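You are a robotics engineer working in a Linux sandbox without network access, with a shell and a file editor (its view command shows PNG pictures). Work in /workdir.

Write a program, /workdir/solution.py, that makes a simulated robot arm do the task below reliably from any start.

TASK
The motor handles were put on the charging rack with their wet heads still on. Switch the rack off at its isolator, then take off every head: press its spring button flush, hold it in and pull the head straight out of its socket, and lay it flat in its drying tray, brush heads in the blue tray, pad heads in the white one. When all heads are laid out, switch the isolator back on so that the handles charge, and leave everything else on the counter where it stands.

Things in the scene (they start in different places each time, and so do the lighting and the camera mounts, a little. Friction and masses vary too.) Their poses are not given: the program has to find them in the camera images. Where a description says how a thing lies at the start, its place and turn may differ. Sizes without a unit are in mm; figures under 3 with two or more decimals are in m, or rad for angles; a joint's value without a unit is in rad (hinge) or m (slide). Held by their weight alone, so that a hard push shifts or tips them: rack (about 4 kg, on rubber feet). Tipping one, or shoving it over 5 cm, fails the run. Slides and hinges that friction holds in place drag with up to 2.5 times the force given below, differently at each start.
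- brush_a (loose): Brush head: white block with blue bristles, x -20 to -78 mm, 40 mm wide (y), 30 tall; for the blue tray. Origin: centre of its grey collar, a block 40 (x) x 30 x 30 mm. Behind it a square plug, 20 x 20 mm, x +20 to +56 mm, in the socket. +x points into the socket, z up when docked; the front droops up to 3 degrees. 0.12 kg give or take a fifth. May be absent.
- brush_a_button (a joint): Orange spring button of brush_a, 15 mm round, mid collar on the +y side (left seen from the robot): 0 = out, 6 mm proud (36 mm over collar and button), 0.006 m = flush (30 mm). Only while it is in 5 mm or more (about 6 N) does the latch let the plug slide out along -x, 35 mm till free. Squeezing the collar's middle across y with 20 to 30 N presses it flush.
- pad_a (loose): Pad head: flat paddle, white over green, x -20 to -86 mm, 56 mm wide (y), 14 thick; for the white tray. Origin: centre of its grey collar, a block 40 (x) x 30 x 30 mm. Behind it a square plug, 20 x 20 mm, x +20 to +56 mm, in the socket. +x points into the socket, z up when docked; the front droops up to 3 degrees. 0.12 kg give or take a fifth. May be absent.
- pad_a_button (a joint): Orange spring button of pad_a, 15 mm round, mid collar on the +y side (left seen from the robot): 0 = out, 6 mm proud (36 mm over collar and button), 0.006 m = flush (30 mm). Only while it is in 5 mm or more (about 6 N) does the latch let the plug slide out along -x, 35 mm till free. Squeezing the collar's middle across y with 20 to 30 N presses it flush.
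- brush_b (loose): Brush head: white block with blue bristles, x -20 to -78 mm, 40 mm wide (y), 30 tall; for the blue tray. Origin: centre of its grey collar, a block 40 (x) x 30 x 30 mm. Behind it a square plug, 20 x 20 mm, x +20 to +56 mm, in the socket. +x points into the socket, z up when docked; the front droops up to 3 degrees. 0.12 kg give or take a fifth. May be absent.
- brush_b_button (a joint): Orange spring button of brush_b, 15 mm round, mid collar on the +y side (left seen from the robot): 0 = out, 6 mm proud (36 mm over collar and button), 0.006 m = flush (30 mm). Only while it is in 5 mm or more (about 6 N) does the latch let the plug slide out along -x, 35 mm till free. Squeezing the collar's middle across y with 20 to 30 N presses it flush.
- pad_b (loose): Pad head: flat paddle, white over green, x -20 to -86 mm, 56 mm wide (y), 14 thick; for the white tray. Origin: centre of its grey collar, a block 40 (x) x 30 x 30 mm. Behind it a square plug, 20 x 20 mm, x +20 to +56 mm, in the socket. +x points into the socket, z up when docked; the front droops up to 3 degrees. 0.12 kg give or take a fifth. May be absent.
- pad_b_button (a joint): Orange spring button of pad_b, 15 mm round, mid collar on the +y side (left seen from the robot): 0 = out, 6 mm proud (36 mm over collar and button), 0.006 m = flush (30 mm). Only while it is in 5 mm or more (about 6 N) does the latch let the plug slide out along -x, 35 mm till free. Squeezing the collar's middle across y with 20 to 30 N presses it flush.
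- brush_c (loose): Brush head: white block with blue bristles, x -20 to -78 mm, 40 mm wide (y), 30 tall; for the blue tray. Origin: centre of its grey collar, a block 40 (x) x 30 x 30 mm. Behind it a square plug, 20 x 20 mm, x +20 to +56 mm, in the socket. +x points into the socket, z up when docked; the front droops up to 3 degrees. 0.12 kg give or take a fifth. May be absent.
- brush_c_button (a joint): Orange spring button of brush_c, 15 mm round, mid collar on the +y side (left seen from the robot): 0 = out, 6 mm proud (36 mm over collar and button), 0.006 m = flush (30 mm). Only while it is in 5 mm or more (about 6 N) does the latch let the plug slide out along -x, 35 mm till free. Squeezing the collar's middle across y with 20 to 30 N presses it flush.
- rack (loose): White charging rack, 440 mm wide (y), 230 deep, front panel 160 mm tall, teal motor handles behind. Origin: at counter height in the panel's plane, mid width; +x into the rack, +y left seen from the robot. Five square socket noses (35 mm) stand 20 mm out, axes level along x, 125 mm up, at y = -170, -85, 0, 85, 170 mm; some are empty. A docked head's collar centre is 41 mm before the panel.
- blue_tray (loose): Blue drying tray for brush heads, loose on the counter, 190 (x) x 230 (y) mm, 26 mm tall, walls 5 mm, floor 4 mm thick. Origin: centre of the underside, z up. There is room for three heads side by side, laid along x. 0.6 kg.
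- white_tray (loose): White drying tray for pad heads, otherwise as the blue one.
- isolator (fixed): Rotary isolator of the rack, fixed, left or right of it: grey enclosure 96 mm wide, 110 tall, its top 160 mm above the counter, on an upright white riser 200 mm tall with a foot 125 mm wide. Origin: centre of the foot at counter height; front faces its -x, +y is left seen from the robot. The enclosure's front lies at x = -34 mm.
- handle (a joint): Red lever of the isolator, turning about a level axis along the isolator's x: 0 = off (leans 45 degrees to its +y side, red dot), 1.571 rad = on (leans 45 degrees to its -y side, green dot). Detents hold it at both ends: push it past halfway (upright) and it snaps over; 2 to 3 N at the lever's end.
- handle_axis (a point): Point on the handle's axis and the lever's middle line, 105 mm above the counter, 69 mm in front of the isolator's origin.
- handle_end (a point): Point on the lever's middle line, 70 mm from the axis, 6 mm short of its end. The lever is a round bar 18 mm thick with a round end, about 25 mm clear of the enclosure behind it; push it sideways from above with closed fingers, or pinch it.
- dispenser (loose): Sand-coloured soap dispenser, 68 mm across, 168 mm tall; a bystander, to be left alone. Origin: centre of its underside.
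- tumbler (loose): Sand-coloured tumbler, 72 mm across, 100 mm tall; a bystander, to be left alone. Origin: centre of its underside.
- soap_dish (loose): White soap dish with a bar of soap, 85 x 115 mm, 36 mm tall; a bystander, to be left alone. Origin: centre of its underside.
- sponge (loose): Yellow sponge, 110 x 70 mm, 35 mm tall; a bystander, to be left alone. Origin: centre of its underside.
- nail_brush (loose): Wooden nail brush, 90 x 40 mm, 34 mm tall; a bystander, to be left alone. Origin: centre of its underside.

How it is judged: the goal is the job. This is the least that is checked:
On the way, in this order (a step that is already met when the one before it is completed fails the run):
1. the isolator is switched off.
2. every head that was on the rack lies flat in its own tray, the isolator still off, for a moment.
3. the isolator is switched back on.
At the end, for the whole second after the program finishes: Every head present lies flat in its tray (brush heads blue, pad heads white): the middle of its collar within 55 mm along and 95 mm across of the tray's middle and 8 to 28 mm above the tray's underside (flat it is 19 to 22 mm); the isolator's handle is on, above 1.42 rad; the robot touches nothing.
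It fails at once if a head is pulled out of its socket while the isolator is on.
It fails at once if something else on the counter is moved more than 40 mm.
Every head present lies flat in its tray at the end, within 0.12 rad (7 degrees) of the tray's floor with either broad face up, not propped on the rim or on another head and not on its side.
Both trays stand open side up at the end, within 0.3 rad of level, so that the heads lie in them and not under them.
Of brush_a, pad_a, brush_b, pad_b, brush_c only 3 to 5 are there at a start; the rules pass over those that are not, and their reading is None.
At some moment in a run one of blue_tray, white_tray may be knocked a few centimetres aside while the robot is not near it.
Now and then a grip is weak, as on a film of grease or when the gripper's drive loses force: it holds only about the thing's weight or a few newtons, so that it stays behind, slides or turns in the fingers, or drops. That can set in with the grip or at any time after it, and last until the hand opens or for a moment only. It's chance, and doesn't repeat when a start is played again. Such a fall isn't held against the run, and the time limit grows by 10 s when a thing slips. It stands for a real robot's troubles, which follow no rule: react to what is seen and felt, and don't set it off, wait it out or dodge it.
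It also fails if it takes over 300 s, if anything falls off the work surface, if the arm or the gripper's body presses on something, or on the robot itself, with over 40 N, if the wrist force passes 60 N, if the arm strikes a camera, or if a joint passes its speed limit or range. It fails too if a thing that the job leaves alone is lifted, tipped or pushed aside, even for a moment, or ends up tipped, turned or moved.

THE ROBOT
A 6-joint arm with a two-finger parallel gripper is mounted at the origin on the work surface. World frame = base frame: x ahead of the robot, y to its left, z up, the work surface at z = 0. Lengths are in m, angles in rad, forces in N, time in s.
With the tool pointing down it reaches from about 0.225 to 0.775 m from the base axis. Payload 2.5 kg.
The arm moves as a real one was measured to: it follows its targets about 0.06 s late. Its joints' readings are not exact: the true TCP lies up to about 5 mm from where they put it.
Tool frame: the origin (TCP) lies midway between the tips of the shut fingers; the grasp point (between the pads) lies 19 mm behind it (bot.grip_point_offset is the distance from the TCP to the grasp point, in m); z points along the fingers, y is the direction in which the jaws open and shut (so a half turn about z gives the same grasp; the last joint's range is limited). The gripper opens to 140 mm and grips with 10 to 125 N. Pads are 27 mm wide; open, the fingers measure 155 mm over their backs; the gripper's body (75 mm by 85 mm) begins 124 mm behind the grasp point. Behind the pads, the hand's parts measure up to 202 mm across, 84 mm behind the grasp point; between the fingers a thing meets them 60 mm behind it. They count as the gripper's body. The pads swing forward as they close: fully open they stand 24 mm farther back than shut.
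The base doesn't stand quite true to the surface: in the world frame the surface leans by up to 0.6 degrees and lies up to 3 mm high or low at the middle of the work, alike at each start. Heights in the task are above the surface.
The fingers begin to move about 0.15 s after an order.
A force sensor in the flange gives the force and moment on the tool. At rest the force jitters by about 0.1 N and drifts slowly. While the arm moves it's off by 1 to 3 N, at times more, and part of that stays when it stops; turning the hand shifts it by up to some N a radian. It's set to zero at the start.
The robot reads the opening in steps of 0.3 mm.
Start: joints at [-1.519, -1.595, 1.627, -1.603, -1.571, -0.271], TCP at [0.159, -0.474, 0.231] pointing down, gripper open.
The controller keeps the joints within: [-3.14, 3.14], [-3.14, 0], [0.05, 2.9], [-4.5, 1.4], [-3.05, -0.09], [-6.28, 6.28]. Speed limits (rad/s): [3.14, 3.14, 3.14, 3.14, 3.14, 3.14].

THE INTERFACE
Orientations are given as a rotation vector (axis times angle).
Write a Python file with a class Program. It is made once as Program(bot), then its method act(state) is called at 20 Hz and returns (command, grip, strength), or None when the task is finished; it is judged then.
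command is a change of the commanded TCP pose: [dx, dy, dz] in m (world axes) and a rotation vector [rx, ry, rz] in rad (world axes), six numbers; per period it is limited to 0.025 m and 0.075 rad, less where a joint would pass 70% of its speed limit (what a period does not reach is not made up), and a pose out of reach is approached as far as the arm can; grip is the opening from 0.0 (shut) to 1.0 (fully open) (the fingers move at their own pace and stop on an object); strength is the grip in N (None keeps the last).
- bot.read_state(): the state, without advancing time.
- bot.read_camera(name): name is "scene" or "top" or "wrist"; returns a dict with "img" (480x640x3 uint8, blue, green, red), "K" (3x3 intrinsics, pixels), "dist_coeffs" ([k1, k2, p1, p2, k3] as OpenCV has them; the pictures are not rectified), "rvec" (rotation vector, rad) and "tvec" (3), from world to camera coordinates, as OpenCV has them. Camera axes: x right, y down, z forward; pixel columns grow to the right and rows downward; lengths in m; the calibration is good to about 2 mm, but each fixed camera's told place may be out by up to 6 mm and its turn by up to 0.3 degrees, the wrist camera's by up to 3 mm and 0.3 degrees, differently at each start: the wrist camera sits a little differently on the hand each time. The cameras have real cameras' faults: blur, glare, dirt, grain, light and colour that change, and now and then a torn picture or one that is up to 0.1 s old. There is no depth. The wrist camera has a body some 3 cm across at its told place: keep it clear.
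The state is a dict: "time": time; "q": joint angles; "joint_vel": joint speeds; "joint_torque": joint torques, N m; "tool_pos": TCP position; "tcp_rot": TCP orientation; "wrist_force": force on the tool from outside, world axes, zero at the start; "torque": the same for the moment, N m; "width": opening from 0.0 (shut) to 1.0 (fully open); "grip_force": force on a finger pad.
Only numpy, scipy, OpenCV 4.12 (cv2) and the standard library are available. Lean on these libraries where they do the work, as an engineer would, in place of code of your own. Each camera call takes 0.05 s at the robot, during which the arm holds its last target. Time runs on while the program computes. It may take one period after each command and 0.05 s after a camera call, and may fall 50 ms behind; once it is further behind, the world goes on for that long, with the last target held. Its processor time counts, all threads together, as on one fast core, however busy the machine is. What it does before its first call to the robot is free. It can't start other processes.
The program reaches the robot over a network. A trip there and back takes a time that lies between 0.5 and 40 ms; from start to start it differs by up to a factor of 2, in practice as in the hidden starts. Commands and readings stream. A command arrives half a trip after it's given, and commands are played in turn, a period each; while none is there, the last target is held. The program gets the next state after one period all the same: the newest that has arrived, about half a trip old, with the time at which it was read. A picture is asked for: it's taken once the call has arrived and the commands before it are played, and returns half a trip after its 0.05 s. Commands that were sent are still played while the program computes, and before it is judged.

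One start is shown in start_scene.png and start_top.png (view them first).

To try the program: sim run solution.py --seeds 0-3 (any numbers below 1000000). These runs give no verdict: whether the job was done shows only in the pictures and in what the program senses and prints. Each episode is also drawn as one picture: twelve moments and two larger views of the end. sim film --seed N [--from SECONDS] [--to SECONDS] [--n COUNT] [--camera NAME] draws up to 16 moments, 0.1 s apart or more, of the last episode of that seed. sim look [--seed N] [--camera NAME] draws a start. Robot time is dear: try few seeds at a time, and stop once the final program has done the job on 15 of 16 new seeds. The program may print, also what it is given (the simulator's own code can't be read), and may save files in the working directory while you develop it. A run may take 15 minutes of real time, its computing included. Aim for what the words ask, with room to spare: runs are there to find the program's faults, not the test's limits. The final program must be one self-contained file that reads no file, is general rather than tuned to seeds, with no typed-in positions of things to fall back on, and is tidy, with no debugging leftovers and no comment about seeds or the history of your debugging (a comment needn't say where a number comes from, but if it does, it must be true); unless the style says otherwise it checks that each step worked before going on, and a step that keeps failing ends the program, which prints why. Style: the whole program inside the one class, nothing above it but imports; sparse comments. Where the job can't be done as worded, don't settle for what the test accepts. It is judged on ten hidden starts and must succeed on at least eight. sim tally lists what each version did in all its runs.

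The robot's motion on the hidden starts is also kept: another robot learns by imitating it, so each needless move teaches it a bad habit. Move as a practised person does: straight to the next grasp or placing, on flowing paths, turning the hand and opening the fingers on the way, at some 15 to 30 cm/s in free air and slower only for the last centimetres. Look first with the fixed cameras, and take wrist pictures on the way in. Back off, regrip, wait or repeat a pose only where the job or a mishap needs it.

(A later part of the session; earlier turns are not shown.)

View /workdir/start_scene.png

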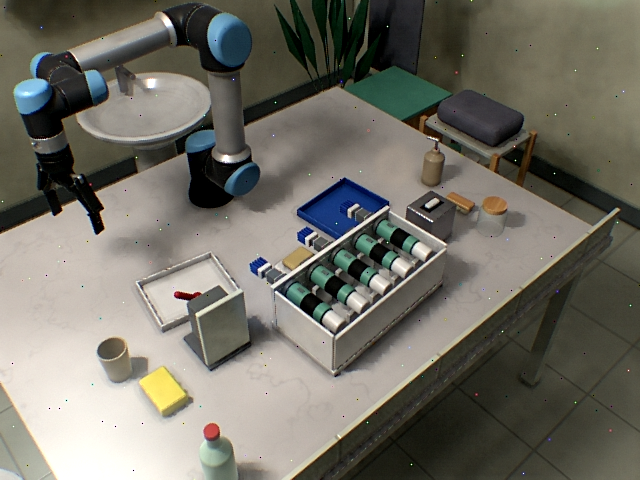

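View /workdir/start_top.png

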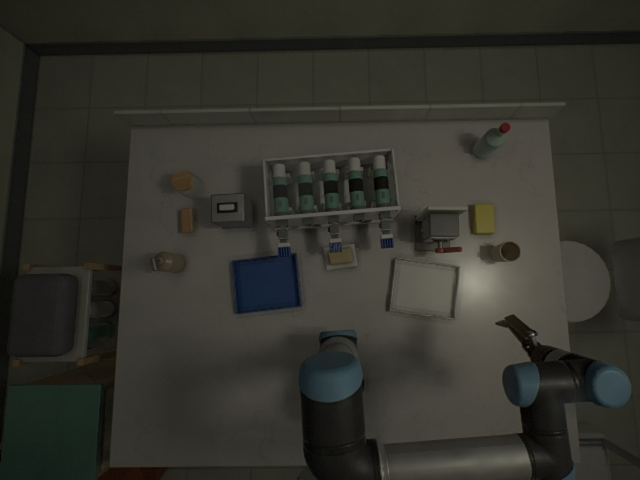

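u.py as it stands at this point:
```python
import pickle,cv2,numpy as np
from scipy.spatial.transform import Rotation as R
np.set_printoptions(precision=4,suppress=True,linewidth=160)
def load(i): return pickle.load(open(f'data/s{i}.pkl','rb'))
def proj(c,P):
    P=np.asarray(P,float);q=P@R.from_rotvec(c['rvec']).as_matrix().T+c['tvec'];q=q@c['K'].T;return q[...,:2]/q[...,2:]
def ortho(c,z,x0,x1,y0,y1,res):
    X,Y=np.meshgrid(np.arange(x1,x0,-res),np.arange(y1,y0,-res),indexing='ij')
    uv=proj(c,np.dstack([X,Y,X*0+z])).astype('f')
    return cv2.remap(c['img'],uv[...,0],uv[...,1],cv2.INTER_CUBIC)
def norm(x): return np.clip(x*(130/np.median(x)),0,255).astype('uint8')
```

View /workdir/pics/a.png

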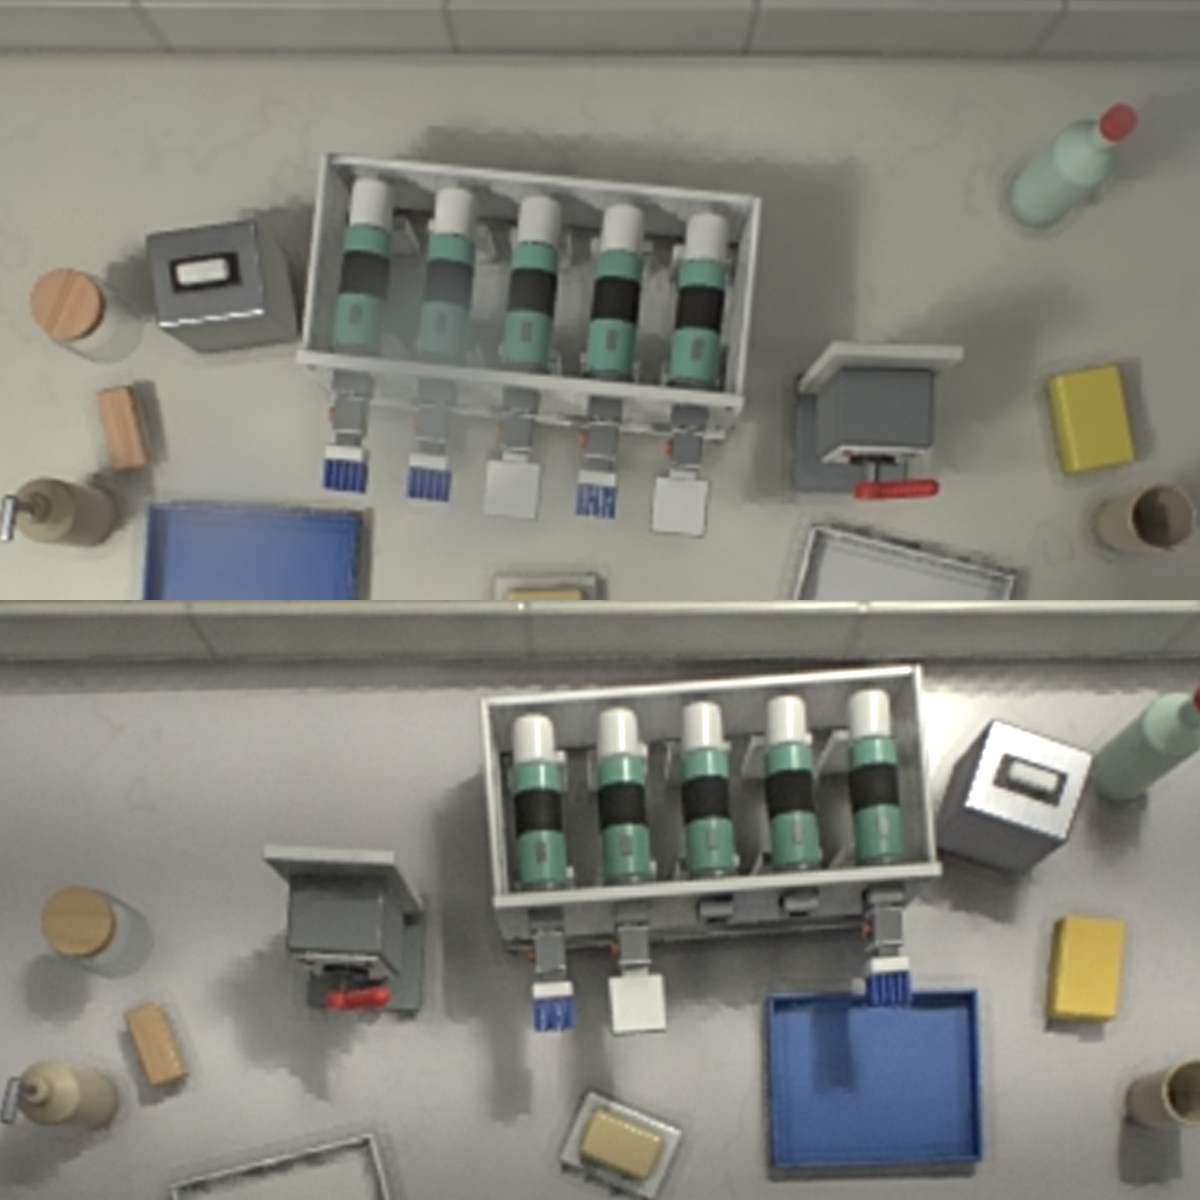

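```bash
cd /workdir; cat > survey.py <<'E'
from u import *
import time
E
cat u.py > survey.py; cat >> survey.py <<'E'
import time
def rz(a): return np.array([[np.cos(a),-np.sin(a),0],[np.sin(a),np.cos(a),0],[0,0,1]])
def coarse(c):
    res=.003
    o=ortho(c,.14,.35,.95,-.6,.6,res).astype('f')+8
    b,g,r=o.transpose(2,0,1)
    teal=np.clip((g-r)/(g+r),0,.2);best=(0,)
    for a in np.arange(-.3,.3,.02):
        X,Y=np.meshgrid(np.arange(35,-36,-1)*res,np.arange(80,-81,-1)*res,indexing='ij')
        x=X*np.cos(a)+Y*np.sin(a)+.07;y=-X*np.sin(a)+Y*np.cos(a)
        T=((abs((y+.0425)%.085-.0425)<.023)&(abs(y)<.2)&(((x>.012)&(x<.062))|((x>.105)&(x<.13)))).astype('f')
        m=cv2.matchTemplate(teal,T,cv2.TM_CCOEFF_NORMED);_,s,_,l=cv2.minMaxLoc(m)
        if s>best[0]:best=(s,.95-(l[1]+35)*res-.07*np.cos(a),.6-(l[0]+80)*res-.07*np.sin(a),a)
    red=((r>1.9*g)&(r>1.9*b)&(g<1.3*b)).astype('u1');red[:60]=0
    n,l,st,ce=cv2.connectedComponentsWithStats(red);k=1+st[1:,4].argmax()
    return best,(.95-ce[k][1]*res,.6-ce[k][0]*res)
class Program:
    def __init__(s,bot):
        s.bot=bot;s.st=bot.read_state();s.p=s.st['tool_pos'].copy();s.r=R.from_rotvec(s.st['tcp_rot']);s.g=s.run();s.L=[];s.w=.4
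    def go(s,p,a,v=.25):
        p0=s.p.copy();d=(R.from_euler('z',a)*R.from_euler('x',np.pi)*s.r.inv()).as_rotvec()
        n=int(max(np.linalg.norm(p-p0)/v,np.linalg.norm(d)/.8,.4)*20)+1;k0=0
        for i in range(1,n+1):
            t=i/n;k=t*t*(3-2*t);dp=(p-p0)*(k-k0);dr=d*(k-k0);k0=k
            s.p=s.p+dp;s.r=R.from_rotvec(dr)*s.r
            yield np.r_[dp,dr],s.w,30
        for i in range(5): yield np.zeros(6),s.w,30
        s.snap('wrist');print(s.p,s.st['tool_pos'],s.st['width'],s.st['wrist_force'])
    def snap(s,n):
        c=s.bot.read_camera(n);c['st']=s.bot.read_state();c['name']=n;s.L.append(c);return c
    def run(s):
        (sc,x,y,a),lv=coarse(s.snap('top'));print(sc,x,y,a,lv)
        s.w=0
        yield from s.go(np.array([lv[0]-.02,lv[1],.30]),0)
        yield from s.go(np.array([lv[0],lv[1]-.04,.22]),0)
        s.w=.4
        for yy,z in((-.17,.24),(-.17,.18),(0,.18),(.17,.18)):
            yield from s.go(np.array([x,y,0])+rz(a)@[-.041,yy,z],a)
        s.w=.22
        yield from s.go(np.array([.4,.28,.2]),.2)
        s.snap('top')
        yield from s.go(np.array([.4,-.28,.2]),-.2)
        pickle.dump(s.L,open('data/sv_%.3f.pkl'%x,'wb'))
    def act(s,st):
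        s.st=st;return next(s.g,None)
E
time sim run survey.py --seeds 0,14; ls data/sv*; python3 -c "
from u import *
import glob
for i,f in enumerate(sorted(glob.glob('data/sv*'))):
  L=[c['img'] for c in pickle.load(open(f,'rb'))[1:]]
  cv2.imwrite(f'pics/a{i}.png',np.vstack([np.hstack(L[i:i+3]) for i in (0,3,6)]))"
```

View /workdir/pics/a0.png

View /workdir/pics/a1.png

```text
seed 0: ran (11.83 s)
  peaks (forces smoothed over 0.04 s; joint_speed as a share of its limit): {'wrist_N': 2.44, 'joint_speed': 0.3}
  printed:
    0.8501311540603638 0.5773497084305382 0.07898833916527791 -0.09999999999999981 (np.float64(0.46105714285714283), np.float64(-0.29728571428571426))
    [ 0.4411 -0.2973  0.3   ] [ 0.4411 -0.2973  0.3   ] 0.0 [-7.3127 -3.2377 -1.1311]
    [ 0.4611 -0.3373  0.22  ] [ 0.461  -0.3373  0.2199] 0.0 [-7.0347 -3.0551 -0.5013]
    [ 0.5196 -0.0861  0.24  ] [ 0.5196 -0.086   0.24  ] 0.3992571428571428 [-7.6787 -2.6258 -0.4453]
    [ 0.5196 -0.0861  0.18  ] [ 0.5196 -0.0861  0.18  ] 0.3992571428571428 [-7.7214 -2.596  -0.4747]
    [0.5366 0.0831 0.18  ] [0.5365 0.0832 0.18  ] 0.3992571428571428 [-7.1368 -2.9594 -0.7633]
    [0.5535 0.2522 0.18  ] [0.5535 0.2523 0.18  ] 0.3992571428571428 [-7.1644 -2.1436 -0.5733]
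    [0.4  0.28 0.2 ] [0.4    0.28   0.2001] 0.21919999999999998 [-7.3256 -3.6719 -0.6751]
    [ 0.4  -0.28  0.2 ] [ 0.4  -0.28  0.2 ] 0.21919999999999998 [-6.6169 -2.3157 -0.1878]
seed 14: ran (15.13 s)
  peaks (forces smoothed over 0.04 s; joint_speed as a share of its limit): {'wrist_N': 2.44, 'joint_speed': 0.34}
  printed:
    0.879563570022583 0.6672238805588167 -0.1135940285778421 0.08000000000000035 (np.float64(0.5512027027027027), np.float64(0.24255405405405406))
    [0.5312 0.2426 0.3   ] [0.5312 0.2426 0.3   ] 0.0 [ 0.6479  0.2688 -0.0052]
    [0.5512 0.2026 0.22  ] [0.5512 0.2025 0.2199] 0.0 [0.9108 0.5663 0.2   ]
    [ 0.6399 -0.2863  0.24  ] [ 0.6399 -0.2864  0.24  ] 0.3992571428571428 [ 0.4459  0.849  -0.3045]
    [ 0.6399 -0.2863  0.18  ] [ 0.6399 -0.2863  0.18  ] 0.3992571428571428 [ 0.127   0.5389 -0.6552]
    [ 0.6264 -0.1169  0.18  ] [ 0.6264 -0.1168  0.18  ] 0.3992571428571428 [-0.3321  0.8109  0.9192]
    [0.6128 0.0526 0.18  ] [0.6128 0.0527 0.18  ] 0.3992571428571428 [ 0.3679 -0.0298 -0.3818]
    [0.4  0.28 0.2 ] [0.4    0.2801 0.2   ] 0.21919999999999998 [ 1.659   1.0835 -0.2706]
    [ 0.4  -0.28  0.2 ] [ 0.4  -0.28  0.2 ] 0.21919999999999998 [ 0.0289 -0.1494 -0.1372]
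seed 0 drawn, picture: /workdir/pics/film_18_0.png
seed 14 drawn, picture: /workdir/pics/film_18_14.png
2 run
data/sv_0.577.pkl
data/sv_0.667.pkl

real	0m36.451s
user	0m0.039s
sys	0m0.008s
```

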